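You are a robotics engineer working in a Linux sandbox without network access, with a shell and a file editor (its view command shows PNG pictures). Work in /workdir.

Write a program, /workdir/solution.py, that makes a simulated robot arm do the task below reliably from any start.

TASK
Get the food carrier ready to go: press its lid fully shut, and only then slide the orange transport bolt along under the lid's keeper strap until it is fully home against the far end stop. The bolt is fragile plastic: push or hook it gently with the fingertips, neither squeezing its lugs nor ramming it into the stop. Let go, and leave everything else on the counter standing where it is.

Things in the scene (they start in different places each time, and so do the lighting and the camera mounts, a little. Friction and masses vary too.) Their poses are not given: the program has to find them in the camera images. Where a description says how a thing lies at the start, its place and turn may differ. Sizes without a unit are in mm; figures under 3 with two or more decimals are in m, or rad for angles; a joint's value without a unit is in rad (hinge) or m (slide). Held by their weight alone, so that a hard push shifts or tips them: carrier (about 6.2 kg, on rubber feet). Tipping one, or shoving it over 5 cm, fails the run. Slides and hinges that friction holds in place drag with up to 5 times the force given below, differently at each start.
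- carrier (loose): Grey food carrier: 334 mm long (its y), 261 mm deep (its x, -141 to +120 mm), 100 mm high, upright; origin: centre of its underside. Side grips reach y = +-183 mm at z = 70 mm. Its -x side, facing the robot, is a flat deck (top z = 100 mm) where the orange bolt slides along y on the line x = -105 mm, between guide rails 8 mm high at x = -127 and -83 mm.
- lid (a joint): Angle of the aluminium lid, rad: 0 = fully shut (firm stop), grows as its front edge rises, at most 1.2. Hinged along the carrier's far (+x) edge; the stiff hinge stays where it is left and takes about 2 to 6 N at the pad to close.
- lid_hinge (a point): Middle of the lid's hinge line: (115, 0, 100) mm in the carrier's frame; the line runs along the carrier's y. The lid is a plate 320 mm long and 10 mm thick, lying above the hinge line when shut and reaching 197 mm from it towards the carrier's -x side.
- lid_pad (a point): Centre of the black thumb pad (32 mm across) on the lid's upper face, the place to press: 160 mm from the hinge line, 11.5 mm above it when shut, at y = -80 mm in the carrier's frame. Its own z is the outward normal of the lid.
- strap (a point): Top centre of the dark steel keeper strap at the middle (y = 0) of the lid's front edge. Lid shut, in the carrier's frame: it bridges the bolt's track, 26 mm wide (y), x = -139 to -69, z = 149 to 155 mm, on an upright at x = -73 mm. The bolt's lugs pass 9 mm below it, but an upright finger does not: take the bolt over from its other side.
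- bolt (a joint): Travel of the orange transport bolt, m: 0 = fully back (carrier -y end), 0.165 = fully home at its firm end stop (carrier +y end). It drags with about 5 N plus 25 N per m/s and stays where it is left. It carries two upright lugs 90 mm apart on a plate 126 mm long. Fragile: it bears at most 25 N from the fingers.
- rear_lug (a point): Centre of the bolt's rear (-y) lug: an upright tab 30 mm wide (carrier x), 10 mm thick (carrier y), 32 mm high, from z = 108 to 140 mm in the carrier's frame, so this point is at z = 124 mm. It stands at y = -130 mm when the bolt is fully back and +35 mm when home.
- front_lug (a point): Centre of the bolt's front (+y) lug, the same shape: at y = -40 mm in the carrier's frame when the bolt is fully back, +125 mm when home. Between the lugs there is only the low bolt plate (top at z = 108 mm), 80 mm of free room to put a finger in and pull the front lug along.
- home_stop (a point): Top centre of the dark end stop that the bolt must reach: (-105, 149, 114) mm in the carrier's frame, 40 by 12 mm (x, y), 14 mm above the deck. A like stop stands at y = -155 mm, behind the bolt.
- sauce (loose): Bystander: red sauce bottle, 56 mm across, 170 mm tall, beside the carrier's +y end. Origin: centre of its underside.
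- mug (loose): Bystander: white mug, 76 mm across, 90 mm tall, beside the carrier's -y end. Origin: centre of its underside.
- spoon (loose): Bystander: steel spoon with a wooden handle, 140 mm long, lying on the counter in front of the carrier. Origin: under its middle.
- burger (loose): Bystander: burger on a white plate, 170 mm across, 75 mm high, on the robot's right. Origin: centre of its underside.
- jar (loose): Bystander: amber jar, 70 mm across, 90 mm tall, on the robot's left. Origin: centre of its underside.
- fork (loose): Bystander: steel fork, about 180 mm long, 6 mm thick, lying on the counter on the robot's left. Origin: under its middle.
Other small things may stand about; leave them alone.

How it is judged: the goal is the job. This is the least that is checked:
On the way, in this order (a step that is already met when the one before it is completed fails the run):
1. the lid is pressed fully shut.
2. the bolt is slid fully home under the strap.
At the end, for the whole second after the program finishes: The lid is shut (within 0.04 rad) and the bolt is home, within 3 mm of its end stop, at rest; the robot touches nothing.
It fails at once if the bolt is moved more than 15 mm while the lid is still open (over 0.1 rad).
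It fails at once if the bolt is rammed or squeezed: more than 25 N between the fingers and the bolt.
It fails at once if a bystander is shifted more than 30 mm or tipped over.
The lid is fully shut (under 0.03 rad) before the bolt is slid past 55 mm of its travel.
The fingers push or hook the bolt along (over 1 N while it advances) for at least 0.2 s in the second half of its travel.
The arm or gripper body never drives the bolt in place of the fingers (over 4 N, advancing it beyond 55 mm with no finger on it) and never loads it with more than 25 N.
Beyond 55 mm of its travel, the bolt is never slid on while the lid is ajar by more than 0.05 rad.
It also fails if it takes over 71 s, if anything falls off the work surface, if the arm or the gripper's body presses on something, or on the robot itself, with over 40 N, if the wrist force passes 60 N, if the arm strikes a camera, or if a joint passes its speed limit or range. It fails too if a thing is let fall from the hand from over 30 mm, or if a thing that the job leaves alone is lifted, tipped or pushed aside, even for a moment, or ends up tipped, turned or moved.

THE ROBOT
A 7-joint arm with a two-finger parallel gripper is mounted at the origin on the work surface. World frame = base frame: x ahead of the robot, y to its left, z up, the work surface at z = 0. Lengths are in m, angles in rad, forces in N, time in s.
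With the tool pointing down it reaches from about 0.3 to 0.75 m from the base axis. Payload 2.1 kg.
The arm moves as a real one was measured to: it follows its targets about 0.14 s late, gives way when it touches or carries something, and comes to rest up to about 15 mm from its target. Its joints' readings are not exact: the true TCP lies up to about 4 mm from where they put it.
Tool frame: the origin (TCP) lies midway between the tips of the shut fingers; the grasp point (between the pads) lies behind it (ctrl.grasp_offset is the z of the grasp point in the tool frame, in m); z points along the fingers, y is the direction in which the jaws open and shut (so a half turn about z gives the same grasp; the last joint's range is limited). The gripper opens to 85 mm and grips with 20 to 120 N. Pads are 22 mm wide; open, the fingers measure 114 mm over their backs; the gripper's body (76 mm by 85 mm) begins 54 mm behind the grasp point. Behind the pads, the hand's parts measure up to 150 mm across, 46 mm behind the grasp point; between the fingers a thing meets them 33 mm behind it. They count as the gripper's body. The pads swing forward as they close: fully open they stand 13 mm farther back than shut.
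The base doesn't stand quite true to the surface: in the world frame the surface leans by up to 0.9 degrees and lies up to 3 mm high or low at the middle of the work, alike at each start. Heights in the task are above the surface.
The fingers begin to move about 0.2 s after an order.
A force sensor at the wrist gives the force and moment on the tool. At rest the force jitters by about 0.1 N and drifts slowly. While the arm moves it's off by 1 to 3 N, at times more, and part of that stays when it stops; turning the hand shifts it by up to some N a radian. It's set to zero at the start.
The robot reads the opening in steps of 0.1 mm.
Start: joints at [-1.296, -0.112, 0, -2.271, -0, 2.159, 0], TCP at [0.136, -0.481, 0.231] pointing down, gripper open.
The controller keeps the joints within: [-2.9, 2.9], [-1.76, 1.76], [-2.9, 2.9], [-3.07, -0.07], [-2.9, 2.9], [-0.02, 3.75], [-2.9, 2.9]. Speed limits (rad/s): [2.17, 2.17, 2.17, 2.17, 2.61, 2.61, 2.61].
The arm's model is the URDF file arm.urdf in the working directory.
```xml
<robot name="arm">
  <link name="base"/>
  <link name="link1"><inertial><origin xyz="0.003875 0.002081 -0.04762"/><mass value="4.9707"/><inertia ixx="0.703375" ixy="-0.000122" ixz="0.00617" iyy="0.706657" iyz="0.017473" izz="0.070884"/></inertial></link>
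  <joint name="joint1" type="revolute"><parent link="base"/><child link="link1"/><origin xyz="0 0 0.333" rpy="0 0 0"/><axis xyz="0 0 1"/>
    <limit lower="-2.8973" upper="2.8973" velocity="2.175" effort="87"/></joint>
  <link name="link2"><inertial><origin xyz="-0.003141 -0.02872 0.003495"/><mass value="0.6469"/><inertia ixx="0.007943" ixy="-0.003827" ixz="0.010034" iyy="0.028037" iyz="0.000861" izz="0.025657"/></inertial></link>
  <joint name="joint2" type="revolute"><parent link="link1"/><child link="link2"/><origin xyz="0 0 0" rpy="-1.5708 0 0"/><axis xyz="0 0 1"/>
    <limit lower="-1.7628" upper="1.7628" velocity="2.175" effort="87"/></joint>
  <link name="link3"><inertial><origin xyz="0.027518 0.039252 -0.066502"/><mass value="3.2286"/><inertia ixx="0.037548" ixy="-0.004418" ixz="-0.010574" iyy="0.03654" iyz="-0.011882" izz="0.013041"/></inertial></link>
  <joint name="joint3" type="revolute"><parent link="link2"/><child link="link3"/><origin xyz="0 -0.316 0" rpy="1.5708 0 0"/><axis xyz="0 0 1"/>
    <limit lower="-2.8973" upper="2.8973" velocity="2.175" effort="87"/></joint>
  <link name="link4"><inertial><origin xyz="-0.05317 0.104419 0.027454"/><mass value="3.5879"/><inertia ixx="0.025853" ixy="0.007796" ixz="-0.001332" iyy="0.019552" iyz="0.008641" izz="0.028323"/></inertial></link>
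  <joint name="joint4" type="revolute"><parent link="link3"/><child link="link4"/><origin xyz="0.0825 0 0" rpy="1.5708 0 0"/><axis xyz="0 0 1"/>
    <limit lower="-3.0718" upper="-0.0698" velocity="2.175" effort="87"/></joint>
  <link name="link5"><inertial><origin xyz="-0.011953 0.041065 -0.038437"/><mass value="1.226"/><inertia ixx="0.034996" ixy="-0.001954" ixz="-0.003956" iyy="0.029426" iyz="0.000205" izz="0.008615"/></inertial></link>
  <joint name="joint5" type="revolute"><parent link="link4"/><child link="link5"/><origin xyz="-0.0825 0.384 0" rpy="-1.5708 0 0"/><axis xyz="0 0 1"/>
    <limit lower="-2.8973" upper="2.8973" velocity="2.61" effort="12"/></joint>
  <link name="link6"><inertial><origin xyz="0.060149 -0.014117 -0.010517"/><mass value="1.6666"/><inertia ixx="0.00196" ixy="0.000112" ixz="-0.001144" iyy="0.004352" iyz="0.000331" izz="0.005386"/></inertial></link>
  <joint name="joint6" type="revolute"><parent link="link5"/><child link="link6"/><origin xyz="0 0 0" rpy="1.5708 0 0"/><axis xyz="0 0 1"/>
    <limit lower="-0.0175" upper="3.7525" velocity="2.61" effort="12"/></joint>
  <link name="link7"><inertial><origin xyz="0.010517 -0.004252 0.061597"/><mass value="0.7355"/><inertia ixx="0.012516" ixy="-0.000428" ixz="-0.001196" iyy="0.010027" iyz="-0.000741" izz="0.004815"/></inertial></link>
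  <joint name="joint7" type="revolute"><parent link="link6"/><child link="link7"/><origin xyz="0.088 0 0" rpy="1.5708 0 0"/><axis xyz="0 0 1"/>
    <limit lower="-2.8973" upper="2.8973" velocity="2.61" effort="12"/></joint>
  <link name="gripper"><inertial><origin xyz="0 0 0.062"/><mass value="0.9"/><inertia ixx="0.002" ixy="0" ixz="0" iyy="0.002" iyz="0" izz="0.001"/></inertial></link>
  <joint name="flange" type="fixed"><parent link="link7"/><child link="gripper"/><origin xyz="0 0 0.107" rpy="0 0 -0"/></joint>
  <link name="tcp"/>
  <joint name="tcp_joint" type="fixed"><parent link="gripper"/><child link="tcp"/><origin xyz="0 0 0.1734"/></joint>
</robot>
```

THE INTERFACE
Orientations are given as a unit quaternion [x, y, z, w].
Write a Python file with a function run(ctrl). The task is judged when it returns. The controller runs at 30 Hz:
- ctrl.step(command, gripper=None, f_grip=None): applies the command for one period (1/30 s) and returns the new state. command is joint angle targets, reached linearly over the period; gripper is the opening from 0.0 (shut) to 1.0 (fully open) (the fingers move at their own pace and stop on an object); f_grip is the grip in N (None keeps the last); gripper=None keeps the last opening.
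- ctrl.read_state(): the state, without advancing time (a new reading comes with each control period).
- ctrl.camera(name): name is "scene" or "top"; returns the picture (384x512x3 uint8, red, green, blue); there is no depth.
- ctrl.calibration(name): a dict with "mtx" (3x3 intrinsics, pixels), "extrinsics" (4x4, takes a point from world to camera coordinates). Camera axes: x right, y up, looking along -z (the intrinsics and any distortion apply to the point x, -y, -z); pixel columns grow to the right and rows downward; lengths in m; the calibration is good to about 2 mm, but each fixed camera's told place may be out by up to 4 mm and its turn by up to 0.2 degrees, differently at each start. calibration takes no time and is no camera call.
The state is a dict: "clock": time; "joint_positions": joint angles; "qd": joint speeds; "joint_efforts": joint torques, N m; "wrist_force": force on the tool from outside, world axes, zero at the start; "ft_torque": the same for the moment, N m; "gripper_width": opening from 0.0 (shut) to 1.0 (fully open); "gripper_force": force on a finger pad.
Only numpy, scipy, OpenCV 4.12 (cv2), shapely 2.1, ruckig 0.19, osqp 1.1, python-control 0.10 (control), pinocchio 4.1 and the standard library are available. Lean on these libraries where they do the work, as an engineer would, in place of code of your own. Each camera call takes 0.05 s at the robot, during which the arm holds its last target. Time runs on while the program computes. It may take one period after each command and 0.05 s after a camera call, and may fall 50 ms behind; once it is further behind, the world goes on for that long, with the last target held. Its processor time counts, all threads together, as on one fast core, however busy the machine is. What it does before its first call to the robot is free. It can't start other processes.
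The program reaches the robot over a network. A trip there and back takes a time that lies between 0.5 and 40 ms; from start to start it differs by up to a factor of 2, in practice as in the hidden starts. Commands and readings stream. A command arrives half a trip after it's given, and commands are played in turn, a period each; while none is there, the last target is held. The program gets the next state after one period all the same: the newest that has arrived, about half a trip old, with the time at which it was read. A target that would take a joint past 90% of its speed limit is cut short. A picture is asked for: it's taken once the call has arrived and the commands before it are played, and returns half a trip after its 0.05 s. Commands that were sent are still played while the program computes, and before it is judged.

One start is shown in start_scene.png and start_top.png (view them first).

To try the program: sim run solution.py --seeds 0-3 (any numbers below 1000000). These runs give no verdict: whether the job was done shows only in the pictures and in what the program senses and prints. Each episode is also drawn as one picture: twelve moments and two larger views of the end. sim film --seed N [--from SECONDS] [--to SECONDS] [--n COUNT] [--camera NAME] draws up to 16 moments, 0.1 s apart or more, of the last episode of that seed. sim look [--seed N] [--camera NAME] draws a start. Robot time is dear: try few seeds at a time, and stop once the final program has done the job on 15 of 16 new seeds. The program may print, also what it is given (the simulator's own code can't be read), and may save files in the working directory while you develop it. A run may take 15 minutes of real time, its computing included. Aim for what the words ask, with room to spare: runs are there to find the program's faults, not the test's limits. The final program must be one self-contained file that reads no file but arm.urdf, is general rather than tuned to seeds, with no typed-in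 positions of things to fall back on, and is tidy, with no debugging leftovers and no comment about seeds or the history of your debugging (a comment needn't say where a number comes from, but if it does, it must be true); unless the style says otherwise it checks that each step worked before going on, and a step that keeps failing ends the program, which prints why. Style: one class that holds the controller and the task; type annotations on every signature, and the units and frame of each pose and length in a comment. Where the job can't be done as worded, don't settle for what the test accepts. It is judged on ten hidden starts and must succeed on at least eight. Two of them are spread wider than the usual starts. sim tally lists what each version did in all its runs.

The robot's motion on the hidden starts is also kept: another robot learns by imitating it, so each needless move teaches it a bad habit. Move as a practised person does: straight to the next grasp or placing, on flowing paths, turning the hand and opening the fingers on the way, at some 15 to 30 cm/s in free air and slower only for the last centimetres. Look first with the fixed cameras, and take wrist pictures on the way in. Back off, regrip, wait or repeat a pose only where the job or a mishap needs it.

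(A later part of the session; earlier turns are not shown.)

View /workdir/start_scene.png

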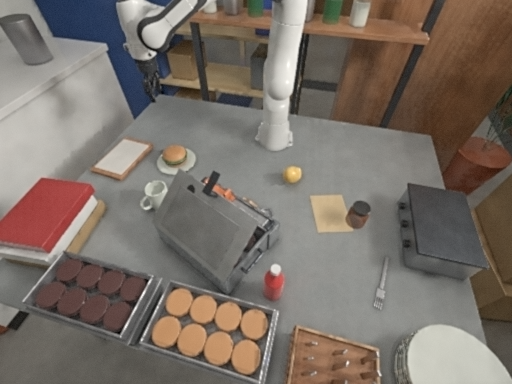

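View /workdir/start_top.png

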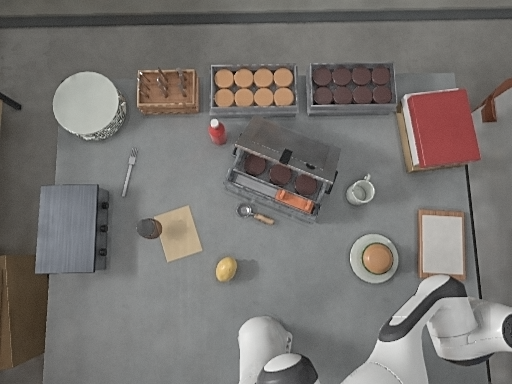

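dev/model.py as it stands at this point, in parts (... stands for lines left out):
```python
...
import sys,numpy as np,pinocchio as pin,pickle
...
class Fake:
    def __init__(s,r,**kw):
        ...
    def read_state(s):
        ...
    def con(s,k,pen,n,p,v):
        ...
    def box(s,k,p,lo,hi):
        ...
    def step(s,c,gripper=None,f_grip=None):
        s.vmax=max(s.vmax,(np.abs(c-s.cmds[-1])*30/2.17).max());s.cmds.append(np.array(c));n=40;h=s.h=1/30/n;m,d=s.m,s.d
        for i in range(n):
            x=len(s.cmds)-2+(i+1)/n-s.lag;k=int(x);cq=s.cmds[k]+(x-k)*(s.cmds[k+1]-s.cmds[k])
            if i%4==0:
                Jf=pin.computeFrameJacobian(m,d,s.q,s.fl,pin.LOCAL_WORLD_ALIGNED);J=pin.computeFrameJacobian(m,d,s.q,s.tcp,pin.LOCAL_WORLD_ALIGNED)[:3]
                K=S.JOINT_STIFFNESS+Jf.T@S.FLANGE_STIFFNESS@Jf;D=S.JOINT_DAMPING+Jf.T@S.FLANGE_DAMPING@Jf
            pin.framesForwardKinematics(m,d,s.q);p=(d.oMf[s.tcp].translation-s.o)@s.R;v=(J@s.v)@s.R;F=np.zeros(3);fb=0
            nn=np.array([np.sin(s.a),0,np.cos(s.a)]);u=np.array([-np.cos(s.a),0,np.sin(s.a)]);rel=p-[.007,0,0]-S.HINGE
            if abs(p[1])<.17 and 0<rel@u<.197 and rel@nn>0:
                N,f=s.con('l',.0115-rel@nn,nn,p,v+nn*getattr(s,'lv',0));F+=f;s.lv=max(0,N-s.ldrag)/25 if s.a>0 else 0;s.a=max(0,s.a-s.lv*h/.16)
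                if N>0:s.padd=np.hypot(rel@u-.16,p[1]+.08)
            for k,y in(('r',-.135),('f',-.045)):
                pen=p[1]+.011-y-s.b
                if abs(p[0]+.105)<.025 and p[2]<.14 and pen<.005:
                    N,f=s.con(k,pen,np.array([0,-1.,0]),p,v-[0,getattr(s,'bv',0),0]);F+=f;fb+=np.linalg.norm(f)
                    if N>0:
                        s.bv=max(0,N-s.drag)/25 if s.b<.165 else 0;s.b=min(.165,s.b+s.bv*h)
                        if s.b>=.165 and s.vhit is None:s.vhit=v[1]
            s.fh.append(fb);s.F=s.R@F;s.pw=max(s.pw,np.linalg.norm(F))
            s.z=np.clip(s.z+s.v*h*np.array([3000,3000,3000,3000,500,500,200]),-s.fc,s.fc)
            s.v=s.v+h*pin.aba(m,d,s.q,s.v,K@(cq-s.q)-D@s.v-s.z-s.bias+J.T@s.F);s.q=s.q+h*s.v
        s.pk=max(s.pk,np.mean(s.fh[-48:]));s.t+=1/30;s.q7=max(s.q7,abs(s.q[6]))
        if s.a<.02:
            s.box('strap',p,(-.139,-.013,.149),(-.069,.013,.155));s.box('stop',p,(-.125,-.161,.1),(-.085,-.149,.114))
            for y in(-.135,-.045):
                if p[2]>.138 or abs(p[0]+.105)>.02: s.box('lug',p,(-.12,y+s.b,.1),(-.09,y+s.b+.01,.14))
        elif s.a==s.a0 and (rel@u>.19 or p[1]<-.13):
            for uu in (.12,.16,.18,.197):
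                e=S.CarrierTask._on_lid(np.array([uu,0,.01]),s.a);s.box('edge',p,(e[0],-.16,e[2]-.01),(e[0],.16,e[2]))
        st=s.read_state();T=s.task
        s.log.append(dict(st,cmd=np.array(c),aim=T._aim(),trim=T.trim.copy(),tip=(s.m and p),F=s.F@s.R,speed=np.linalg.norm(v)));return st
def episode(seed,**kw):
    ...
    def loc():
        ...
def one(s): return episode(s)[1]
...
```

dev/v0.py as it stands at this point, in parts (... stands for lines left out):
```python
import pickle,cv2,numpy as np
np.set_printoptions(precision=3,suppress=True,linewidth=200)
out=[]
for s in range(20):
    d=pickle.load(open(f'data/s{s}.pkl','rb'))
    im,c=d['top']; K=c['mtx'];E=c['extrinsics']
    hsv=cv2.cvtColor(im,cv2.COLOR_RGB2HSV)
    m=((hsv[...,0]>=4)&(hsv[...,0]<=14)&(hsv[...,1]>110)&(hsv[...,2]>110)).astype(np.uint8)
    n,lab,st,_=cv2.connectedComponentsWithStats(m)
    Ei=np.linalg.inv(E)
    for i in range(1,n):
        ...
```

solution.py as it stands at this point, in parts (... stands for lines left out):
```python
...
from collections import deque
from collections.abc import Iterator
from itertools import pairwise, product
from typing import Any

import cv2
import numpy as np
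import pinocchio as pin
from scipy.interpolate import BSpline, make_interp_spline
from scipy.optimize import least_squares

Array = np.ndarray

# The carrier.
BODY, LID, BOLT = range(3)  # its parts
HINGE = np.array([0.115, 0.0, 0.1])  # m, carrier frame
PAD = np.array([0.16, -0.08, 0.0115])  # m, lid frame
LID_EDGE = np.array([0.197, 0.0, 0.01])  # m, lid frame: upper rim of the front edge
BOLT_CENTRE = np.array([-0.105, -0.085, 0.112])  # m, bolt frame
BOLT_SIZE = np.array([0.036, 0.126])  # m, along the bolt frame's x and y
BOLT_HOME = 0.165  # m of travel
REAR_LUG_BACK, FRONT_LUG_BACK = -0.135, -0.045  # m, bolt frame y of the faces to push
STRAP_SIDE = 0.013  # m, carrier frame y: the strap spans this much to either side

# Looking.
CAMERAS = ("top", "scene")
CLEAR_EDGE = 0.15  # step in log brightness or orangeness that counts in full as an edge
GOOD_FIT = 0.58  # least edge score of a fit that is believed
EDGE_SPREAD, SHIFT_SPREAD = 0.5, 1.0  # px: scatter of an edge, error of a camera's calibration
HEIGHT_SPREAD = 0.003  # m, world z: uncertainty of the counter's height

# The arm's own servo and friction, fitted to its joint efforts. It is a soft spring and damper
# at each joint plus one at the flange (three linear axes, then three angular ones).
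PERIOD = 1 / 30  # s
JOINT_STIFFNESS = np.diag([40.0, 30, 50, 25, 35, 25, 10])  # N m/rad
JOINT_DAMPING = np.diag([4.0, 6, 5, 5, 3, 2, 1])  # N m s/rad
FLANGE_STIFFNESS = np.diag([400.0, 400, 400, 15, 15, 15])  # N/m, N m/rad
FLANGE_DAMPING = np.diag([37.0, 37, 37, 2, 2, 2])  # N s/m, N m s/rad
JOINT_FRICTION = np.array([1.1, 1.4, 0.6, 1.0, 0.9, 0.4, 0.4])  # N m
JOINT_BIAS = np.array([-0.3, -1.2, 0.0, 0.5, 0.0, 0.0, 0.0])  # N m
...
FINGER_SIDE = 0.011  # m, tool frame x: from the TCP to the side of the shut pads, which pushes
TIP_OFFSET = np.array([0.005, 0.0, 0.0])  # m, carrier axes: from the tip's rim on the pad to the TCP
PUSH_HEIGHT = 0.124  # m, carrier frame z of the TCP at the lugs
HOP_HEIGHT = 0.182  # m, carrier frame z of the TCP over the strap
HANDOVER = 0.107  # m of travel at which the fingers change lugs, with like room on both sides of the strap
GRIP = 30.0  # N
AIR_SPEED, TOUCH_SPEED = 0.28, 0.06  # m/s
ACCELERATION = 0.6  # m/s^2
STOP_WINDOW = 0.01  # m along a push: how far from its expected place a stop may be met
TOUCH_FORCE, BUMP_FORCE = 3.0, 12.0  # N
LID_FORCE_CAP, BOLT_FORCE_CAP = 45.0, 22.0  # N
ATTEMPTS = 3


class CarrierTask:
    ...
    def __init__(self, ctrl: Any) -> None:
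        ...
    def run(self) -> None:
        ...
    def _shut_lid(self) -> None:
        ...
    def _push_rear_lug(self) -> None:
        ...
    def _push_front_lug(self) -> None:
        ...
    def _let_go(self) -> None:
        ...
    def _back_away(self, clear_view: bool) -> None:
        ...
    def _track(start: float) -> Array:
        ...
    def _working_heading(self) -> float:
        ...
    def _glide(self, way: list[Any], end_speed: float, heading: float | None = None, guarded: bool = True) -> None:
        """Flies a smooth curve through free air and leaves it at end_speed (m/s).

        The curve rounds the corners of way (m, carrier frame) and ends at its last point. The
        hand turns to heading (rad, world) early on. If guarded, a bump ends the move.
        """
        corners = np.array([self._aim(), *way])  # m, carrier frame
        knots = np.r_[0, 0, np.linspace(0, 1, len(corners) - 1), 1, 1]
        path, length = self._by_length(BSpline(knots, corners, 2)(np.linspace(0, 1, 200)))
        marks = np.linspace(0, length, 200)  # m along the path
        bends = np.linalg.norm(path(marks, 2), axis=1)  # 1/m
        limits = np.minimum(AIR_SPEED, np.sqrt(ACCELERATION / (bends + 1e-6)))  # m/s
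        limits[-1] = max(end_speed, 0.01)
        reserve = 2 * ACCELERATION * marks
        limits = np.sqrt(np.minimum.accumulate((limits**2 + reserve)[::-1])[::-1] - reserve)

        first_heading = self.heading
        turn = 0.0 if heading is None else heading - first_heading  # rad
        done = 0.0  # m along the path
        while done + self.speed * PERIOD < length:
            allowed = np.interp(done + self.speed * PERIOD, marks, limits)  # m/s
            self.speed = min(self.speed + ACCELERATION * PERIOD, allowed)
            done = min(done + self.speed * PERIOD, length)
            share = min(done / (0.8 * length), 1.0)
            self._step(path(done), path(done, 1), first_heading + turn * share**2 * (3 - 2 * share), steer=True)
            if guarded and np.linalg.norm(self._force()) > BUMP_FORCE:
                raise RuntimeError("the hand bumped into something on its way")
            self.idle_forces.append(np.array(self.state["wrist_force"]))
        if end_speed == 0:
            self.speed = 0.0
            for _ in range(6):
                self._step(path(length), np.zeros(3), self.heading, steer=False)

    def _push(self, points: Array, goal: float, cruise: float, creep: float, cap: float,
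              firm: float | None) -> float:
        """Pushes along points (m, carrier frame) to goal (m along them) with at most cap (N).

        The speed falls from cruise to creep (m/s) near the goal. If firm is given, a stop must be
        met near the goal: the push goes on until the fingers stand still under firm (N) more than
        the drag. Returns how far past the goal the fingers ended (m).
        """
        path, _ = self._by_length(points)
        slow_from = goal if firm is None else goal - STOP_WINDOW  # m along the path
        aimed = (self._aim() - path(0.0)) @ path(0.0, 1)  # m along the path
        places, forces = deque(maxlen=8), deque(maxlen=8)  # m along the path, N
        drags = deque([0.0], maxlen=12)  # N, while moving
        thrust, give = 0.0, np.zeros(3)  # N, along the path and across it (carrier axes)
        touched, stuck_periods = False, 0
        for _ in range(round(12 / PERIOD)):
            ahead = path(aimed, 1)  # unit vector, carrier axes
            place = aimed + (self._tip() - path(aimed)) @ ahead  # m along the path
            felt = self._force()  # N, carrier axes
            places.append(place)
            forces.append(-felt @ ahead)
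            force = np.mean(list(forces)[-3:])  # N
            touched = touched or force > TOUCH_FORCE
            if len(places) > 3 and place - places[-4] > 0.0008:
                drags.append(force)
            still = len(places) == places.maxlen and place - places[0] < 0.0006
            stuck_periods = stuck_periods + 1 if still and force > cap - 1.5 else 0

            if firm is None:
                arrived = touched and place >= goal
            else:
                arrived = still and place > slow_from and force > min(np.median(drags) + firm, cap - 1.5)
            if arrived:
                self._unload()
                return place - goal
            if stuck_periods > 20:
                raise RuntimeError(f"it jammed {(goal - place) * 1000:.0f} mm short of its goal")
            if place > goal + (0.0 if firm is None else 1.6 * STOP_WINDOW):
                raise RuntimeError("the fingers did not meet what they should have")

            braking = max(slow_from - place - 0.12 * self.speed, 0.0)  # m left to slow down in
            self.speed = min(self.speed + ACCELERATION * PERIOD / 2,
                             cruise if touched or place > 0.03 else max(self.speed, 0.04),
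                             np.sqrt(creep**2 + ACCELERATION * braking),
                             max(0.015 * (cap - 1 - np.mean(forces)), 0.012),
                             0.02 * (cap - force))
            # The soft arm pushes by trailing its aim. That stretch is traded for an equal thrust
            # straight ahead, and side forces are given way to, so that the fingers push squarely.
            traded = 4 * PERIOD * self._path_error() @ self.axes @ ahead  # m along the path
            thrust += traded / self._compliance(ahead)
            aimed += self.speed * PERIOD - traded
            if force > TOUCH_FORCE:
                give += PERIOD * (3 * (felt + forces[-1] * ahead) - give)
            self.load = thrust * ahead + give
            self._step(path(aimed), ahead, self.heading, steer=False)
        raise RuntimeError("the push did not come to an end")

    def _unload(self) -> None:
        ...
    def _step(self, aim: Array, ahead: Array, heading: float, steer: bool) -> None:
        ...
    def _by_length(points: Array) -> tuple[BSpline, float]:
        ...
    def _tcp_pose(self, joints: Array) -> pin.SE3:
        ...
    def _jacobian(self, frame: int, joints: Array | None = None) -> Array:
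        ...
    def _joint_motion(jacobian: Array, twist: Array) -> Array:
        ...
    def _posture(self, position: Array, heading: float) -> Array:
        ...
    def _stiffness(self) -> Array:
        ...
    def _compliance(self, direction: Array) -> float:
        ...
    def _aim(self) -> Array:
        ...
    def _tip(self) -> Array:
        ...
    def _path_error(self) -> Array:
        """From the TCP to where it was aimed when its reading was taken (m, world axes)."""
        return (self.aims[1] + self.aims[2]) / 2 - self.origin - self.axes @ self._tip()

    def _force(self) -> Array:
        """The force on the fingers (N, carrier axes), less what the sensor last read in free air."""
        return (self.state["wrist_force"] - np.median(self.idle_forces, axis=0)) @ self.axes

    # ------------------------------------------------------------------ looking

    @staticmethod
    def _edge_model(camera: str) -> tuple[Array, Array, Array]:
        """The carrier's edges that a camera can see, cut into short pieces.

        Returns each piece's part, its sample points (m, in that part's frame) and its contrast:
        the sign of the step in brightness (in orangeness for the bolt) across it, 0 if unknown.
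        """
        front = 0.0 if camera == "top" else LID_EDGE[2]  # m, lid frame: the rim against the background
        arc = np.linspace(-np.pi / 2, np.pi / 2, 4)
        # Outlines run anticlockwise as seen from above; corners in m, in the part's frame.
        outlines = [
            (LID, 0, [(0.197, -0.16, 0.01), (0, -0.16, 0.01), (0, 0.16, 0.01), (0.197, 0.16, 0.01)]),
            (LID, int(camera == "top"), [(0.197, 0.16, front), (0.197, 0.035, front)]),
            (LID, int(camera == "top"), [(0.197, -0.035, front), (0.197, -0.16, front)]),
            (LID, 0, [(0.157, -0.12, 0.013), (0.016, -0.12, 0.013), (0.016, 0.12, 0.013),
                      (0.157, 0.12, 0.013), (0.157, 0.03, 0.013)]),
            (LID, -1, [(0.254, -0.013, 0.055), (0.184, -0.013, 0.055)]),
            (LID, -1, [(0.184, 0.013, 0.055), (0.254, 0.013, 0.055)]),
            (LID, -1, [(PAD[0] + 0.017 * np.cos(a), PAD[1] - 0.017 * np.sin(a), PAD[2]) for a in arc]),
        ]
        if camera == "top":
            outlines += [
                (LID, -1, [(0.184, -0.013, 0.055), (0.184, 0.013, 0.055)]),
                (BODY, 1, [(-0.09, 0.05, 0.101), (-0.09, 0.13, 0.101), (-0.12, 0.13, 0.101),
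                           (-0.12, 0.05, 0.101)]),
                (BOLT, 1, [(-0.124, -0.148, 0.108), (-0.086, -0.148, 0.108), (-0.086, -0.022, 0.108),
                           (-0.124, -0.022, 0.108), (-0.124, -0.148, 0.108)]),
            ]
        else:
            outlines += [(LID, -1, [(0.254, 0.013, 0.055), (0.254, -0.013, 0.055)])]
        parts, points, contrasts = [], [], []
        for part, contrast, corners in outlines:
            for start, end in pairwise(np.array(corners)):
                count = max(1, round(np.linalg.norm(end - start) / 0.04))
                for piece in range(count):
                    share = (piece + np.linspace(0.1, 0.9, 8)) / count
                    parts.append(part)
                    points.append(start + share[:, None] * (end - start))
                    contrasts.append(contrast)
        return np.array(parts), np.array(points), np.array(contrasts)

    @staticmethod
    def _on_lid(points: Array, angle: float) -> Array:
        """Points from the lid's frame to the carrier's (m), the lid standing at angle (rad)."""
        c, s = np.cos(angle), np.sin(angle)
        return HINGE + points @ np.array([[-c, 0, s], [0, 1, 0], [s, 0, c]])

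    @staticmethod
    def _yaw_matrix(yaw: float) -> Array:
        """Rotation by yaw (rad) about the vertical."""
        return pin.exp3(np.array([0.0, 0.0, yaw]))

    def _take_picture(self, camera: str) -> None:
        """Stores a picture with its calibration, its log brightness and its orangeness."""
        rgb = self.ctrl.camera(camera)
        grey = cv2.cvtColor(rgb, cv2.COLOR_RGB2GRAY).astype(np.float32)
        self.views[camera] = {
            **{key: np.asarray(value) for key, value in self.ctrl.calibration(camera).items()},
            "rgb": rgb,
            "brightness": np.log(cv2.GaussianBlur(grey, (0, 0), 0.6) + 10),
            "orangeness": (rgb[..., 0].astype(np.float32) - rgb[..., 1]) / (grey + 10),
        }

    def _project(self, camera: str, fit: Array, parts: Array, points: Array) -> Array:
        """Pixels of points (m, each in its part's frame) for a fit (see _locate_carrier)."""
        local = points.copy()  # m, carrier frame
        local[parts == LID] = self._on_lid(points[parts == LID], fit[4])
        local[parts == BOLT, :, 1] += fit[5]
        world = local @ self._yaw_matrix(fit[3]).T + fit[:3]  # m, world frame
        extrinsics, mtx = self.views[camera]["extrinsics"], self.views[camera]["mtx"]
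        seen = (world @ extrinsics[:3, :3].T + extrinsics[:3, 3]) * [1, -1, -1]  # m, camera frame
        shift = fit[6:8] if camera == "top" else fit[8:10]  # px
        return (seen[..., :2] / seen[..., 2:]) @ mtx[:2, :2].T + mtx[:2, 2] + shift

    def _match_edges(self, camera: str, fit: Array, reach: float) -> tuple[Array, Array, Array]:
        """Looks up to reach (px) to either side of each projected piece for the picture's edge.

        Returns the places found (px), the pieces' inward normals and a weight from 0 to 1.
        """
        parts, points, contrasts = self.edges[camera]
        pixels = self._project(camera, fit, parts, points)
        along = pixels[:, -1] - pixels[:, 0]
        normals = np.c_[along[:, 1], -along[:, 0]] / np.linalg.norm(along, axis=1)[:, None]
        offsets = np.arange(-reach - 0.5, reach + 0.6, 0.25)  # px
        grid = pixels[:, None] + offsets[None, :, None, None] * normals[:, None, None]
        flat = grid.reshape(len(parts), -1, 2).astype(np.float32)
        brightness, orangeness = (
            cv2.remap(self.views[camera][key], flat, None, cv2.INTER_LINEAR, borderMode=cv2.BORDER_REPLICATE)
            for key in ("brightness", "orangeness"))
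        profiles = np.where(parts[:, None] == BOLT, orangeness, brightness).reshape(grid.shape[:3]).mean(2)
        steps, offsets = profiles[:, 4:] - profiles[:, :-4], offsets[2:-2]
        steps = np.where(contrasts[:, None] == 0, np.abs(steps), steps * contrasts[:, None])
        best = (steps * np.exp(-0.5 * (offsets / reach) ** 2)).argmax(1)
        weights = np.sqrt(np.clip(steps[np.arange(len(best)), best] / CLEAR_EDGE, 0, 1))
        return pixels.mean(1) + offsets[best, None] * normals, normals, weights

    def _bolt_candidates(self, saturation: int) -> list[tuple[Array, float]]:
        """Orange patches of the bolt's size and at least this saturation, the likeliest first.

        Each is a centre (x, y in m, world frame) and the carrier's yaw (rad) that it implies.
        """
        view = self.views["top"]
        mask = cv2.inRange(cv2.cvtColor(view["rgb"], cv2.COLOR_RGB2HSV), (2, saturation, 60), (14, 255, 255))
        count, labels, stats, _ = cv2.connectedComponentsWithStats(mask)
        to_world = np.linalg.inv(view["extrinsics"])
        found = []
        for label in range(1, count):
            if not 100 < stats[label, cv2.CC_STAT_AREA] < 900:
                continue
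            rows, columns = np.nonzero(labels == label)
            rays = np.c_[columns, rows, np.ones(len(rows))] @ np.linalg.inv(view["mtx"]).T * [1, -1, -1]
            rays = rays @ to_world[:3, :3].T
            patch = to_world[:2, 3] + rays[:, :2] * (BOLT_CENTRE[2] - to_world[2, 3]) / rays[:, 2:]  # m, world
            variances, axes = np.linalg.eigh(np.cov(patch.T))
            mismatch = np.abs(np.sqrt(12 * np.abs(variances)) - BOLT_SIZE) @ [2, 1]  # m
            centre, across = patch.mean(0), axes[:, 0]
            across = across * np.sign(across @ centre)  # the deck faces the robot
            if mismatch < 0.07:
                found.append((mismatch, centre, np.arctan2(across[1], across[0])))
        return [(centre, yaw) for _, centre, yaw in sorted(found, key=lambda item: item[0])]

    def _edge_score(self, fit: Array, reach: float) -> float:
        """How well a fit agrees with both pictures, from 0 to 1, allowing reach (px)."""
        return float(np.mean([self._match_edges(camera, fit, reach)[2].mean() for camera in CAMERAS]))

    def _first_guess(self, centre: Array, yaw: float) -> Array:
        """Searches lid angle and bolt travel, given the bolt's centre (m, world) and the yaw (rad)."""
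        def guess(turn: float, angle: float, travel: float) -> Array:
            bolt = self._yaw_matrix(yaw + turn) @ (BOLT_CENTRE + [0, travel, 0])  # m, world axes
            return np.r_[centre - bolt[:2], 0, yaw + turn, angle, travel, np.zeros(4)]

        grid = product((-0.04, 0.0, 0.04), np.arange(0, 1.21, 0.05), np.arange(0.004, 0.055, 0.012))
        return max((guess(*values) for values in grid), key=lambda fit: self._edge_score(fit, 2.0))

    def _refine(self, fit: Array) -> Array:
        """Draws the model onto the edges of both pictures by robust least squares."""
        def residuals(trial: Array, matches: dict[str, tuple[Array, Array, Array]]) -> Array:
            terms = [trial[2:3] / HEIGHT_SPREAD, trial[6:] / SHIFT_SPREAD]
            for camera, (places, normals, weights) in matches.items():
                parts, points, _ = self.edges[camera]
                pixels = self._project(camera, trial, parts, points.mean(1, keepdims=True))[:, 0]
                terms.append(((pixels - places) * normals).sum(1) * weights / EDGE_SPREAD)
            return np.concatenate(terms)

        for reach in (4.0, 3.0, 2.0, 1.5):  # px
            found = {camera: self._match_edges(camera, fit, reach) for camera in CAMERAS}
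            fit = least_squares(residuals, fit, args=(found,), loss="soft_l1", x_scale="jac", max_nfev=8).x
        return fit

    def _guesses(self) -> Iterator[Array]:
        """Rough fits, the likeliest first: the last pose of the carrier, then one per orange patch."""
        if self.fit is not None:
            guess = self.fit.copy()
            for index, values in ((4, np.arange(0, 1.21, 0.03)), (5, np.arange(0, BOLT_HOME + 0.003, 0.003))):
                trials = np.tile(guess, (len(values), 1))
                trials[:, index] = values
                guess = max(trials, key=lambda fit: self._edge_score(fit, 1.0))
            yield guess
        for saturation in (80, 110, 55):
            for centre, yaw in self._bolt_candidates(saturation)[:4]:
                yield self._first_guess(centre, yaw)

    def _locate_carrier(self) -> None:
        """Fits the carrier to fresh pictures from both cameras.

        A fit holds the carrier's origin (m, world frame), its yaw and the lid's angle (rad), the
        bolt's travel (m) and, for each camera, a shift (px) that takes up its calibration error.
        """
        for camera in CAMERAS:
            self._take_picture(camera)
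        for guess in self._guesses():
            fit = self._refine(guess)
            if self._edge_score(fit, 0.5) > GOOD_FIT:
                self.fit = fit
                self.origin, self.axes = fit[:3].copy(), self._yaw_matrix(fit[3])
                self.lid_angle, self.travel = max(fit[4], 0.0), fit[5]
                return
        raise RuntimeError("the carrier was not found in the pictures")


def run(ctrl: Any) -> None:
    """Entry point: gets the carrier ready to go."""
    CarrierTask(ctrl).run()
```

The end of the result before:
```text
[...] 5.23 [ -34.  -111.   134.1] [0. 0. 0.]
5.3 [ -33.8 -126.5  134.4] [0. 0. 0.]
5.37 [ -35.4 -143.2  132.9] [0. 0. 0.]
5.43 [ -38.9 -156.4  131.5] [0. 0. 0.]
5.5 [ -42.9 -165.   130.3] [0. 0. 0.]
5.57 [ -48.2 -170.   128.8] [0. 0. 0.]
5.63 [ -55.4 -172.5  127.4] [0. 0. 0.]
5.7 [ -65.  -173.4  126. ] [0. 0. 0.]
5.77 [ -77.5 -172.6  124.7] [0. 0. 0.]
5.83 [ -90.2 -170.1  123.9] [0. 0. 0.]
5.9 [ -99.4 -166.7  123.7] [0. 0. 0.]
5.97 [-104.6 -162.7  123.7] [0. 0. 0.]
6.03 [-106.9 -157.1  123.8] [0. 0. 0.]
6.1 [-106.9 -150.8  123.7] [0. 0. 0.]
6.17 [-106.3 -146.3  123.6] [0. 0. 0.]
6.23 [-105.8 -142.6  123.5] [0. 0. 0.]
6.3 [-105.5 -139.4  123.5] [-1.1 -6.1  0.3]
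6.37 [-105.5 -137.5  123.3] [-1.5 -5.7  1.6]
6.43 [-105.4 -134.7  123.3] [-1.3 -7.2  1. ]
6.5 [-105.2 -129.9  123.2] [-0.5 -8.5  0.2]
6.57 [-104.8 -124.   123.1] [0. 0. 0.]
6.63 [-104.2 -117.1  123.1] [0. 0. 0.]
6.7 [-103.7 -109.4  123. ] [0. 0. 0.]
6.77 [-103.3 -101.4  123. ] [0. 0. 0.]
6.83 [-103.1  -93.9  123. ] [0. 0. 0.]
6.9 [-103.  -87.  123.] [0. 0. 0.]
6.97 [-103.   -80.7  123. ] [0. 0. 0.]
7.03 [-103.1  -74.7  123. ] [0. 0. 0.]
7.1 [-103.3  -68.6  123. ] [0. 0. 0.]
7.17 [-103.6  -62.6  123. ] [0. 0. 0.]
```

```bash
cd /workdir; export OMP_NUM_THREADS=1; python - <<'E'
t=open('solution.py').read()
def rep(a,b):
    global t
    assert t.count(a)==1,a
    t=t.replace(a,b)
rep("arrived = touched and place >= goal","arrived = place >= goal and np.median(drags) > TOUCH_FORCE / 2")
rep("from scipy.optimize","from scipy.ndimage import grey_opening\nfrom scipy.optimize")
rep('''np.sqrt(ACCELERATION / (bends + 1e-6)))  # m/s
''','''np.sqrt(BEND_ACCELERATION / (bends + 1e-6)))  # m/s
        limits = grey_opening(limits, size=round(0.08 / marks[1]) | 1, mode="nearest")  # no spurts between bends
''')
rep("ACCELERATION = 0.6  # m/s^2","ACCELERATION, BEND_ACCELERATION = 0.6, 0.8  # m/s^2, along and across the path")
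open('solution.py','w').write(t)
t=open('dev/model.py').read()
rep("pen<.005","pen<.012")
rep("v-[0,getattr(s,'bv',0),0]","v-[0,v[1] if 2e4*pen>s.drag*.9 and s.b<.165 else 0,0]")
open('dev/model.py','w').write(t)
E
cat > dev/stats.py <<'E'
import re,numpy as np
t=open('/tmp/o').read()
for k in 't lid bolt pk wr vhit pad q7 cv edge strap stop lug'.split():
    v=np.array(re.findall(r' '+k+r' ?\s*([\d.]+)',t),float);print(k,v.min(),np.median(v),v.max())
E
python dev/model.py 0 200 > /tmp/o; grep -v ' ok$' /tmp/o; python dev/stats.py
for d in 3 20 21 22.5; do python dev/model.py 5 5 "dict(drag=$d)"; done; python dev/model.py 5 5 "dict(a=1.15)";python dev/model.py 5 5 "dict(a=.1)"
cat > dev/stress.py <<'E'
import sys,pickle,time,numpy as np,cv2; sys.path.insert(0,'.'); import solution as S
from multiprocessing import Pool
np.set_printoptions(precision=1,suppress=True,linewidth=200)
class C:
    def __init__(s,d,f):s.d=d;s.f=f
    def camera(s,n): return s.f(s.d[n][0])
    def calibration(s,n): return s.d[n][1]
    def read_state(s): return dict(joint_positions=[-1.296,-.112,0,-2.271,0,2.159,0.],wrist_force=np.zeros(3))
def one(s):
    d=pickle.load(open(f'data/s{s}.pkl','rb'));r=np.random.default_rng(s);o=[]
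    for k in range(9):
        g=r.uniform(.5,1.5)*r.uniform(.92,1.08,3) if k else 1
        T=S.CarrierTask(C(d,lambda im:np.clip(im*g+r.normal(0,3*(k>0),im.shape),0,255).astype(np.uint8)));t=time.time()
        try:T._locate_carrier()
        except RuntimeError: print('FAIL',s,g);continue
        if k==0:f=T.fit
        o.append(np.r_[np.abs(T.fit-f)[:6]*1e3,time.time()-t,-T._edge_score(T.fit,.5)*100])
    return np.max(o,0)
for s,x in enumerate(Pool(4).map(one,range(20))):print(s,x)
E
python dev/stress.py
```

```text
t 12.2 13.850000000000001 22.2
lid 0.0 0.0 0.0
bolt 165.0 165.0 165.0
pk 7.9 15.8 22.3
wr 12.0 27.0 41.0
vhit 5.0 15.0 19.0
pad 1.0 5.0 11.0
q7 0.8 1.98 2.58
cv 0.43 0.63 0.89
edge 29.0 56.0 85.0
strap 6.0 11.0 14.0
stop 6.0 9.0 12.0
lug 1.0 3.0 7.0
  5 t 13.1 a0 0.45 drag  3.0/13.4 lag 0.6 lid 0.000 bolt 165.0 pk 6.9 wr 22 vhit 16 pad 6 q7 2.18 cv 0.45 edge 56 strap 10 stop 9 lug 2 ok
  5 t 26.3 a0 0.45 drag 20.0/13.4 lag 0.6 lid 0.000 bolt 165.0 pk 22.2 wr 22 vhit 12 pad 6 q7 2.19 cv 0.48 edge 56 strap 11 stop 9 lug 2 ok
  5 t 60.7 a0 0.45 drag 21.0/13.4 lag 0.6 lid 0.000 bolt 159.1 pk 21.6 wr 22 vhit 0 pad 4 q7 2.18 cv 0.71 edge 56 strap 11 stop 9 lug 0 Attempt 1 failed while pushing the rear lug: it jammed 77 mm short of its goal. Attempt 2 failed while pushing the rear lug: the push did not come to an end. ok
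  5 t 38.3 a0 0.45 drag 22.5/13.4 lag 0.6 lid 0.000 bolt 7.9 pk 22.7 wr 23 vhit 0 pad 4 q7 1.86 cv 0.51 edge 56 strap 55 stop 9 lug 0 Attempt 1 failed while pushing the rear lug: it jammed 106 mm short of its goal. Attempt 2 failed while pushing the rear lug: it jammed 102 mm short of its goal. Attempt 3 failed while pushing the rear lug: it jammed 102 mm short of its goal. Giving up after 3 attempts; the job is not done. 
  5 t 14.8 a0 1.15 drag  9.8/13.4 lag 0.6 lid 0.000 bolt 165.0 pk 12.8 wr 21 vhit 16 pad 10 q7 2.19 cv 0.74 edge 31 strap 10 stop 9 lug 3 ok
  5 t 13.6 a0 0.10 drag  9.8/13.4 lag 0.6 lid 0.000 bolt 165.0 pk 14.0 wr 22 vhit 16 pad 3 q7 2.19 cv 0.49 edge 64 strap 10 stop 9 lug 2 ok
FAIL 2 [0.7 0.8 0.7]
FAIL 10 [1.3 1.5 1.3]
FAIL 15 [1.4 1.5 1.3]
FAIL 0 [1.1 1.3 1.1]
FAIL 1 [0.6 0.7 0.7]
0 [  0.6   0.3   0.5   2.7   5.7   5.9   0.4 -84.4]
1 [  1.1   0.3   1.6   1.5   2.8   5.    0.3 -68.4]
2 [  0.5   0.2   0.4   2.2   4.8   6.6   0.4 -83.4]
3 [  0.7   0.3   0.4   1.1   4.6   5.2   0.3 -84.9]
4 [  0.4   0.2   0.8   0.9   2.4  26.    1.  -82.7]
5 [  0.7   0.2   0.5   0.6   3.8  10.8   0.3 -86.6]
6 [  0.9   0.4   0.6   1.7   8.1   7.6   0.4 -72.2]
7 [  0.3   0.2   0.6   1.1   1.8   2.    1.  -82.5]
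8 [  0.5   0.2   1.    1.2   2.5   9.    0.3 -75.3]
9 [  0.5   0.2   0.3   1.2   2.8   3.6   0.3 -82.7]
10 [  0.3   0.4   0.7   1.3   2.6   3.7   0.3 -76.4]
11 [  0.7   0.3   0.6   1.    2.1  13.9   0.3 -75.6]
12 [  0.4   0.3   0.6   0.7   1.4   5.7   0.3 -81.4]
13 [  0.7   0.2   1.2   1.3   3.7   7.4   0.6 -74.6]
14 [  0.7   0.2   0.2   1.1   2.3   8.8   0.3 -78.8]
15 [  0.8   0.2   0.3   3.1   8.9   6.4   1.5 -77.2]
16 [  0.6   0.5   0.8   0.9   1.6   3.3   0.9 -85.8]
17 [  0.6   0.2   0.3   1.    1.7   3.6   0.3 -87.1]
18 [  0.7   0.4   1.    1.7   2.8   0.8   0.6 -73.7]
19 [  1.3   0.4   1.2   1.    2.7  13.8   0.3 -83.4]
```

```bash
cd /workdir; export OMP_NUM_THREADS=1; python - <<'E'
t=open('solution.py').read()
def rep(a,b):
    global t
    assert t.count(a)==1,a
    t=t.replace(a,b)
a=t.index("    # ------------------------------------------------------------------ looking"); b=t.index("def run(ctrl")
t=t[:a]+'''    # ------------------------------------------------------------------ looking

    def _locate_carrier(self) -> None:
        """Finds the carrier's pose, the lid's angle and the bolt's travel in fresh pictures.

        A fit holds the carrier's origin (m, world frame), its yaw and the lid's angle (rad) and,
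        for each camera, a shift (px) that takes up the error of its calibration.
        """
        for camera in CAMERAS:
            self._take_picture(camera)
        for guesses in self._guesses():
            fit = self._refine(max(guesses, key=lambda guess: self._edge_score(guess, 2.0)))
            if self._edge_score(fit, 0.5) > GOOD_FIT:
                self.fit = fit
                self.origin, self.axes = fit[:3].copy(), self._yaw_matrix(fit[3])
                self.lid_angle, self.travel = max(fit[4], 0.0), self._bolt_travel(fit)
                return
        raise RuntimeError("the carrier was not found in the pictures")

    def _take_picture(self, camera: str) -> None:
        """Stores a picture, balanced so that the counter is grey, with its calibration."""
        raw = self.ctrl.camera(camera).astype(np.float32)
        cast = np.median(raw[::4, ::4], axis=(0, 1))
        rgb = raw * (cast.mean() / cast)
        self.views[camera] = {
            **{key: np.asarray(value) for key, value in self.ctrl.calibration(camera).items()},
            "rgb": rgb,
            "brightness": np.log(cv2.GaussianBlur(cv2.cvtColor(rgb, cv2.COLOR_RGB2GRAY), (0, 0), 0.6) + 10),
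        }

    def _guesses(self) -> Iterator[list[Array]]:
        """Sets of rough fits, the likeliest first: at the last known pose, then by each orange patch."""
        angles = np.arange(0, 1.21, 0.05)  # rad
        if self.fit is not None:
            yield [np.r_[self.fit[:4], angle, self.fit[5:]] for angle in angles]
        for saturation in (0.32, 0.43, 0.22):
            for centre, yaw in self._bolt_candidates(saturation)[:4]:  # m and rad, world frame
                guesses = []
                for turn, travel in product((-0.04, 0.0, 0.04), np.arange(0.004, 0.055, 0.012)):  # rad, m
                    bolt = self._yaw_matrix(yaw + turn) @ (BOLT_CENTRE + [0, travel, 0])  # m, world axes
                    guesses += [np.r_[centre - bolt[:2], 0, yaw + turn, angle, np.zeros(4)] for angle in angles]
                yield guesses

    def _bolt_candidates(self, saturation: float) -> list[tuple[Array, float]]:
        """Orange patches of the bolt's size and at least this saturation, the likeliest first.

        Each is a centre (x, y in m, world frame) and the carrier's yaw (rad) that it implies.
        """
        view = self.views["top"]
        mask = cv2.inRange(cv2.cvtColor(view["rgb"], cv2.COLOR_RGB2HSV), (6.0, saturation, 50.0), (28.0, 1.0, 999.0))
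        count, labels, stats, _ = cv2.connectedComponentsWithStats(mask)
        to_world = np.linalg.inv(view["extrinsics"])
        eye = to_world[:3, 3]  # m, world frame
        found = []
        for label in range(1, count):
            if not 100 < stats[label, cv2.CC_STAT_AREA] < 900:
                continue
            rows, columns = np.nonzero(labels == label)
            rays = np.c_[columns, rows, np.ones(len(rows))] @ np.linalg.inv(view["mtx"]).T * [1, -1, -1]
            rays = rays @ to_world[:3, :3].T  # world axes
            patch = eye[:2] + rays[:, :2] * (BOLT_CENTRE[2] - eye[2]) / rays[:, 2:]  # m, world frame
            variances, directions = np.linalg.eigh(np.cov(patch.T))
            mismatch = np.abs(np.sqrt(12 * np.abs(variances)) - BOLT_SIZE) @ [2, 1]  # m
            centre, across = patch.mean(0), directions[:, 0]  # m and a unit vector, world frame
            across = across * np.sign(across @ centre)  # the deck faces the robot
            if mismatch < 0.07:
                found.append((mismatch, centre, np.arctan2(across[1], across[0])))
        return [(centre, yaw) for _, centre, yaw in sorted(found, key=lambda item: item[0])]

    def _bolt_travel(self, fit: Array) -> float:
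        """The travel (m) at which the bolt's length best covers the orange along its track."""
        rgb = self.views["top"]["rgb"]
        orangeness = (rgb[..., 0] - rgb[..., 1]) / (rgb.mean(2) + 10)
        marks = np.arange(-0.16, 0.16, 0.001)  # m, carrier frame y
        track = np.array([[(BOLT_CENTRE[0] + x, y, 0.108) for x in (-0.008, 0, 0.008)] for y in marks])  # m, carrier
        pixels = self._project("top", fit, track)
        profile = self._sample(orangeness, pixels).mean(1)
        full = np.percentile(profile, 82)
        if full < 0.15:
            raise RuntimeError("the bolt was not found on its track")
        evidence = np.clip(profile / full - 0.5, -0.3, 0.3)
        strap = self._project("top", fit, self._on_lid(STRAP, fit[4]))
        evidence[shapely.dwithin(shapely.Polygon(strap), shapely.points(pixels[:, 1]), 1.0)] = 0.0
        length = round(BOLT_SIZE[1] * 1000)  # marks
        cover = np.convolve(evidence, np.ones(length), "valid")
        rear_end = marks[:len(cover)][cover > cover.max() - 0.1].mean()  # m, carrier frame y
        return float(np.clip(rear_end + BOLT_SIZE[1] / 2 - BOLT_CENTRE[1], 0.0, BOLT_HOME))

    def _refine(self, fit: Array) -> Array:
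        """Draws the model onto the edges of both pictures by robust least squares."""
        def residuals(trial: Array, matches: dict[str, tuple[Array, Array, Array]]) -> Array:
            terms = [trial[2:3] / HEIGHT_SPREAD, trial[5:] / SHIFT_SPREAD]
            for camera, (places, normals, weights) in matches.items():
                pixels = self._edge_pixels(camera, trial).mean(1)
                terms.append(((pixels - places) * normals).sum(1) * weights / EDGE_SPREAD)
            return np.concatenate(terms)

        for reach in (4.0, 3.0, 2.0, 1.5):  # px
            found = {camera: self._match_edges(camera, fit, reach) for camera in CAMERAS}
            fit = least_squares(residuals, fit, args=(found,), loss="soft_l1", x_scale="jac", max_nfev=8).x
        return fit

    def _edge_score(self, fit: Array, reach: float) -> float:
        """How well a fit agrees with both pictures, from 0 to 1, allowing reach (px)."""
        return float(np.mean([self._match_edges(camera, fit, reach)[2].mean() for camera in CAMERAS]))

    def _match_edges(self, camera: str, fit: Array, reach: float) -> tuple[Array, Array, Array]:
        """Looks up to reach (px) to either side of each piece of the model for the picture's edge.

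        Returns the places found (px), the pieces' inward normals and weights from 0 to 1.
        """
        pixels = self._edge_pixels(camera, fit)
        along = pixels[:, -1] - pixels[:, 0]
        normals = np.c_[along[:, 1], -along[:, 0]] / np.linalg.norm(along, axis=1)[:, None]
        offsets = np.arange(-reach - 0.5, reach + 0.6, 0.25)  # px
        grid = pixels[:, None] + offsets[None, :, None, None] * normals[:, None, None]
        profiles = self._sample(self.views[camera]["brightness"], grid).mean(2)
        steps, offsets = profiles[:, 4:] - profiles[:, :-4], offsets[2:-2]
        contrasts = self.edges[camera][2][:, None]
        steps = np.where(contrasts == 0, np.abs(steps), steps * contrasts)
        best = (steps * np.exp(-0.5 * (offsets / reach) ** 2)).argmax(1)
        weights = np.sqrt(np.clip(steps[np.arange(len(best)), best] / CLEAR_EDGE, 0, 1))
        return pixels.mean(1) + offsets[best, None] * normals, normals, weights

    def _edge_pixels(self, camera: str, fit: Array) -> Array:
        """Where a fit puts the sample points of the model's pieces (px)."""
        on_lid, points, _ = self.edges[camera]
        return self._project(camera, fit, np.where(on_lid[:, None, None], self._on_lid(points, fit[4]), points))

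    def _project(self, camera: str, fit: Array, points: Array) -> Array:
        """Where a fit puts points (m, carrier frame) in a camera's picture (px)."""
        extrinsics, mtx = self.views[camera]["extrinsics"], self.views[camera]["mtx"]
        world = points @ self._yaw_matrix(fit[3]).T + fit[:3]  # m, world frame
        seen = (world @ extrinsics[:3, :3].T + extrinsics[:3, 3]) * [1, -1, -1]  # m, camera frame, z ahead
        shift = fit[5:7] if camera == "top" else fit[7:9]  # px
        return (seen[..., :2] / seen[..., 2:]) @ mtx[:2, :2].T + mtx[:2, 2] + shift

    @staticmethod
    def _sample(image: Array, pixels: Array) -> Array:
        """A one-channel image's values at pixels (px, column and row along the last axis)."""
        flat = pixels.reshape(len(pixels), -1, 2).astype(np.float32)
        values = cv2.remap(image, flat, None, cv2.INTER_LINEAR, borderMode=cv2.BORDER_REPLICATE)
        return values.reshape(pixels.shape[:-1])

    @staticmethod
    def _edge_model(camera: str) -> tuple[Array, Array, Array]:
        """The carrier's edges that a camera can see, cut into short pieces.

        Returns for each piece whether it is on the lid, its sample points (m, lid frame if so, else
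        carrier frame) and its contrast: 1 if brighter inside, -1 if darker, 0 if it may be either.
        """
        top = camera == "top"
        rim = 0.0 if top else LID_EDGE[2]  # m, lid frame z of the front rim that meets the background
        plate = [(0.197, -0.16, 0.01), (0, -0.16, 0.01), (0, 0.16, 0.01), (0.197, 0.16, 0.01)]  # m, lid frame
        panel = [(x, y, 0.013) for x, y in
                 ((0.157, -0.12), (0.016, -0.12), (0.016, 0.12), (0.157, 0.12), (0.157, 0.03))]  # m, lid frame
        pad = [PAD + 0.017 * np.array([np.sin(a), np.cos(a), 0]) for a in np.linspace(0, np.pi, 4)]  # m, lid frame
        strip = [(x, y, 0.101) for x, y in
                 ((-0.09, 0.05), (-0.09, 0.13), (-0.12, 0.13), (-0.12, 0.05))]  # m, carrier frame
        outlines = [  # each runs anticlockwise as seen from above
            (True, 0, plate),
            (True, int(top), [(0.197, 0.16, rim), (0.197, 0.035, rim)]),  # m, lid frame
            (True, int(top), [(0.197, -0.035, rim), (0.197, -0.16, rim)]),  # m, lid frame
            (True, 0, panel),
            (True, -1, pad),
            (True, -1, STRAP if top else np.roll(STRAP, 2, axis=0)),
        ]
        if top:
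            outlines.append((False, 1, strip))
        pieces = []
        for on_lid, contrast, corners in outlines:
            for start, end in pairwise(np.array(corners)):
                count = max(1, round(np.linalg.norm(end - start) / 0.04))
                shares = (np.arange(count)[:, None] + np.linspace(0.1, 0.9, 8)) / count
                pieces += [(on_lid, start + share[:, None] * (end - start), contrast) for share in shares]
        return tuple(np.array(column) for column in zip(*pieces))

    @staticmethod
    def _on_lid(points: Array, angle: float) -> Array:
        """Points from the lid frame to the carrier frame (m), the lid standing at angle (rad)."""
        c, s = np.cos(angle), np.sin(angle)
        return HINGE + points @ np.array([[-c, 0, s], [0, 1, 0], [s, 0, c]])

    @staticmethod
    def _yaw_matrix(yaw: float) -> Array:
        """Rotation by yaw (rad) about the vertical."""
        return pin.exp3(np.array([0.0, 0.0, yaw]))


'''+t[b:]
rep("BODY, LID, BOLT = range(3)  # its parts\n","")
rep("import pinocchio as pin\n","import pinocchio as pin\nimport shapely\n")
rep("STRAP_SIDE = 0.013  # m, carrier frame y: the strap spans this much to either side\n","""STRAP_SIDE = 0.013  # m, carrier frame y: the strap spans this much to either side
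STRAP = np.array([(0.254, -STRAP_SIDE, 0.055), (0.184, -STRAP_SIDE, 0.055),
                  (0.184, STRAP_SIDE, 0.055), (0.254, STRAP_SIDE, 0.055)])  # m, lid frame: its top's corners
""")
rep("step in log brightness or orangeness that","step in log brightness that")
open('solution.py','w').write(t)
t=open('dev/stress.py').read()
rep("if k==0:f=T.fit","if k==0:f=np.r_[T.fit[:5],T.travel];print(s,f*1e3)")
rep("np.abs(T.fit-f)[:6]","np.abs(np.r_[T.fit[:5],T.travel]-f)")
open('dev/stress.py','w').write(t)
t=open('dev/wrap.txt').read()
rep("print('fit',f0[:6],","print('fit',f0[:5],")
rep("t.fit[5]*1e3","t.travel*1e3")
open('dev/wrap.txt','w').write(t)
E
python dev/stress.py | sort -n -s; python - <<'E'
import sys,pickle,glob,numpy as np; sys.path.insert(0,'.'); import solution as S
class C:
    def __init__(s,v):s.v=v
    def camera(s,n): return s.v[n]['rgb']
    def calibration(s,n): return {k:s.v[n][k] for k in('mtx','extrinsics')}
    def read_state(s): return dict(joint_positions=[-1.296,-.112,0,-2.271,0,2.159,0.],wrist_force=np.zeros(3))
for f in glob.glob('data/run_*'):
    L,fit,v=pickle.load(open(f,'rb'));T=S.CarrierTask(C(v));T.fit=np.delete(fit,5);T._locate_carrier();print(T.lid_angle,T.travel)
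E
```

```text
0 [557.2 -25.1   0.9  51.7 682.3  27.5]
FAIL 7 [1.6 1.5 1.4]
0 [  0.4   0.2   0.3   2.9   5.    1.    0.5 -84.8]
1 [594.2 -37.4  -0.2 150.5 463.5  12. ]
1 [  0.2   0.3   1.3   1.4   1.8   1.5   0.4 -67.8]
2 [ 566.4  -19.6   -0.6 -126.9  575.1   21. ]
2 [  0.3   0.3   0.3   1.2   2.6   1.    0.3 -83.9]
3 [ 575.  -120.4    2.3   39.2  374.2   11. ]
3 [  0.3   0.4   0.5   1.    1.7   1.    0.3 -85.7]
4 [ 622.3  -62.5    0.7 -170.9  587.1   10. ]
4 [  0.5   0.3   0.6   1.    3.    3.    0.5 -83.2]
5 [ 579.9  116.1   -0.1 -120.6  360.6   12. ]
5 [  0.5   0.2   0.4   0.5   1.9   1.5   0.3 -86.5]
6 [543.8  48.8  -0.2  15.3 720.1  18.5]
6 [  1.2   0.3   1.5   2.9   8.1   2.5   0.5 -71. ]
7 [ 576.6   68.     0.4 -442.9  464.3   25.5]
7 [  0.2   0.1   0.1   0.6   0.7   1.    0.3 -83.1]
8 [594.2 125.1  -3.7  89.  700.2  11. ]
8 [  0.4   0.1   0.5   1.1   3.3   1.    0.3 -75.4]
9 [ 539.1 -100.8    0.4 -106.   630.9   26. ]
9 [  0.8   0.5   0.7   0.9   2.4   1.5   0.7 -83. ]
10 [ 551.2 -132.7    0.4 -558.5  556.8    0. ]
10 [  0.4   0.5   0.3   1.2   2.    0.5   0.3 -76.5]
11 [ 572.8   37.4    1.1 -508.3  393.2   28. ]
11 [  0.6   0.1   0.2   0.8   3.8   1.5   1.  -75.3]
12 [546.2 -11.5   1.1 -90.7 475.7   6. ]
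12 [  0.1   0.3   0.3   0.8   1.1   1.    0.3 -80.7]
13 [515.7 173.8  -1.1 237.2 382.5  28.5]
13 [  0.7   0.2   0.9   0.5   2.4   1.    0.3 -73.9]
14 [584.8  40.3   0.4  22.3 594.5  15. ]
14 [  0.3   0.1   0.4   0.7   1.    1.5   0.3 -79.8]
15 [ 594.3  136.2   -1.7 -388.7  573.7    1.5]
15 [  0.3   0.1   0.2   1.9   5.5   1.    1.2 -77.4]
16 [ 575.1 -104.6   -1.7  120.7  593.3    0. ]
16 [  0.6   0.7   0.7   1.2   6.1   0.    0.3 -85.6]
17 [586.7 -11.3  -1.   17.7 437.7   9. ]
17 [  0.6   0.2   0.5   1.    2.2   1.    0.3 -88. ]
18 [572.6  81.9  -6.1 -99.8 731.2  16. ]
18 [  0.2   0.2   0.5   0.9   2.4   2.    0.3 -74. ]
19 [524.  178.2  -4.3  77.9 492.2  21. ]
19 [  1.    0.2   1.2   0.9   2.1   1.    0.3 -84.2]
0.0 0.165
0.008489577889074687 0.165
0.0 0.165
0.0021507818707605345 0.16300000000000014
```

```bash
cd /workdir; rm data/run_*; cat solution.py dev/wrap.txt > dev/logged.py; for s in 0 10 13 15 18 4; do sim run dev/logged.py --seeds $s | grep -v -e drawn -e '^1 run' -e printed; done
```

```text
seed 0: ran (18.57 s, 0.31 s of it while the program computed)
  peaks (forces smoothed over 0.04 s; joint_speed as a share of its limit): {'wrist_N': 16.17, 'joint_speed': 0.36}
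    push t 3.2-5.8 past 4.4 medF [-0.5 -0.2  3.8] peak 14.4
    push t 7.0-8.8 past 0.7 medF [ -0.4 -12.5   0.5] peak 14.5
    push t 10.2-12.8 past -0.1 medF [  0.9 -13.8  -1.4] peak 17.1
    Done: the lid is shut and the bolt is home.
    fit [ 0.5572 -0.0251  0.0009  0.0517  0.6823] end 13.7167
    after: moved [-0.1 -1.4  1.3 -0.8] lid 0.010 bolt 165.0 score 0.89
    /workdir/data/run_68668.pkl
seed 10: ran (17.86 s, 0.3 s of it while the program computed)
  peaks (forces smoothed over 0.04 s; joint_speed as a share of its limit): {'wrist_N': 16.25, 'joint_speed': 0.55}
    push t 2.7-5.0 past 3.7 medF [-0.7 -0.3  3.8] peak 14.4
    push t 6.4-8.5 past 0.6 medF [ -0.8 -12.7   0.9] peak 14.8
    push t 9.9-12.0 past -6.0 medF [  0.1 -12.9   0.1] peak 16.4
    Done: the lid is shut and the bolt is home.
    fit [ 0.5512 -0.1327  0.0004 -0.5585  0.5568] end 12.9417
    after: moved [-1.6 -1.7  4.1  2. ] lid -0.001 bolt 165.0 score 0.92
    /workdir/data/run_129732.pkl
seed 13: ran (20.32 s, 0.33 s of it while the program computed)
  peaks (forces smoothed over 0.04 s; joint_speed as a share of its limit): {'wrist_N': 14.83, 'joint_speed': 0.44}
    push t 3.5-5.5 past 3.6 medF [ 0.6 -0.5  3.6] peak 18.0
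    push t 6.8-8.5 past 0.5 medF [ -1.  -10.8   1.2] peak 12.8
    push t 9.9-12.5 past 1.6 medF [  0.5 -11.2  -0.9] peak 15.7
    Done: the lid is shut and the bolt is home.
    fit [ 0.5157  0.1738 -0.0011  0.2372  0.3825] end 13.4583
    after: moved [ 0.7 -0.3  3.1 -0.5] lid 0.002 bolt 165.0 score 0.81
    /workdir/data/run_213487.pkl
seed 15: ran (19.87 s, 0.56 s of it while the program computed)
  peaks (forces smoothed over 0.04 s; joint_speed as a share of its limit): {'wrist_N': 15.79, 'joint_speed': 0.44}
    push t 3.7-5.9 past 2.8 medF [ 0.3 -0.4  4.2] peak 14.3
    push t 7.3-9.4 past 0.4 medF [  0.  -13.1   0. ] peak 14.4
    push t 10.8-13.4 past 0.7 medF [ -0.  -13.4  -0.1] peak 16.7
    Done: the lid is shut and the bolt is home.
    fit [ 0.5943  0.1362 -0.0017 -0.3887  0.5737] end 14.3417
    after: moved [ 0.7 -1.9  1.6 -1.5] lid -0.004 bolt 165.0 score 0.81
    /workdir/data/run_225982.pkl
seed 18: ran (19.29 s, 0.3 s of it while the program computed)
  peaks (forces smoothed over 0.04 s; joint_speed as a share of its limit): {'wrist_N': 16.19, 'joint_speed': 0.38}
    push t 3.5-5.8 past -1.9 medF [ 0.3 -0.   3.5] peak 16.8
    push t 7.0-8.9 past 0.3 medF [ -0.6 -12.8   0.2] peak 14.8
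    push t 10.3-13.0 past 1.3 medF [ -0.  -12.9  -0.2] peak 16.7
    Done: the lid is shut and the bolt is home.
    fit [ 0.5726  0.0819 -0.0061 -0.0998  0.7312] end 13.9167
    after: moved [ 2.4  0.9  5.9 -1.5] lid -0.000 bolt 165.0 score 0.83
    /workdir/data/run_179787.pkl
seed 4: ran (20.6 s, 0.51 s of it while the program computed)
  peaks (forces smoothed over 0.04 s; joint_speed as a share of its limit): {'wrist_N': 15.82, 'joint_speed': 0.36}
    push t 3.4-5.7 past 3.7 medF [-0.2 -0.4  4.1] peak 13.4
    push t 7.1-9.1 past 0.5 medF [ -0.4 -13.2   0.7] peak 15.5
    push t 10.5-13.2 past 0.1 medF [  0.3 -13.1  -0.4] peak 16.6
    Done: the lid is shut and the bolt is home.
    fit [ 0.6223 -0.0625  0.0007 -0.1709  0.5871] end 14.0917
    after: moved [ 0.3 -1.   1.6 -2.2] lid 0.005 bolt 165.0 score 0.90
    /workdir/data/run_185770.pkl
```

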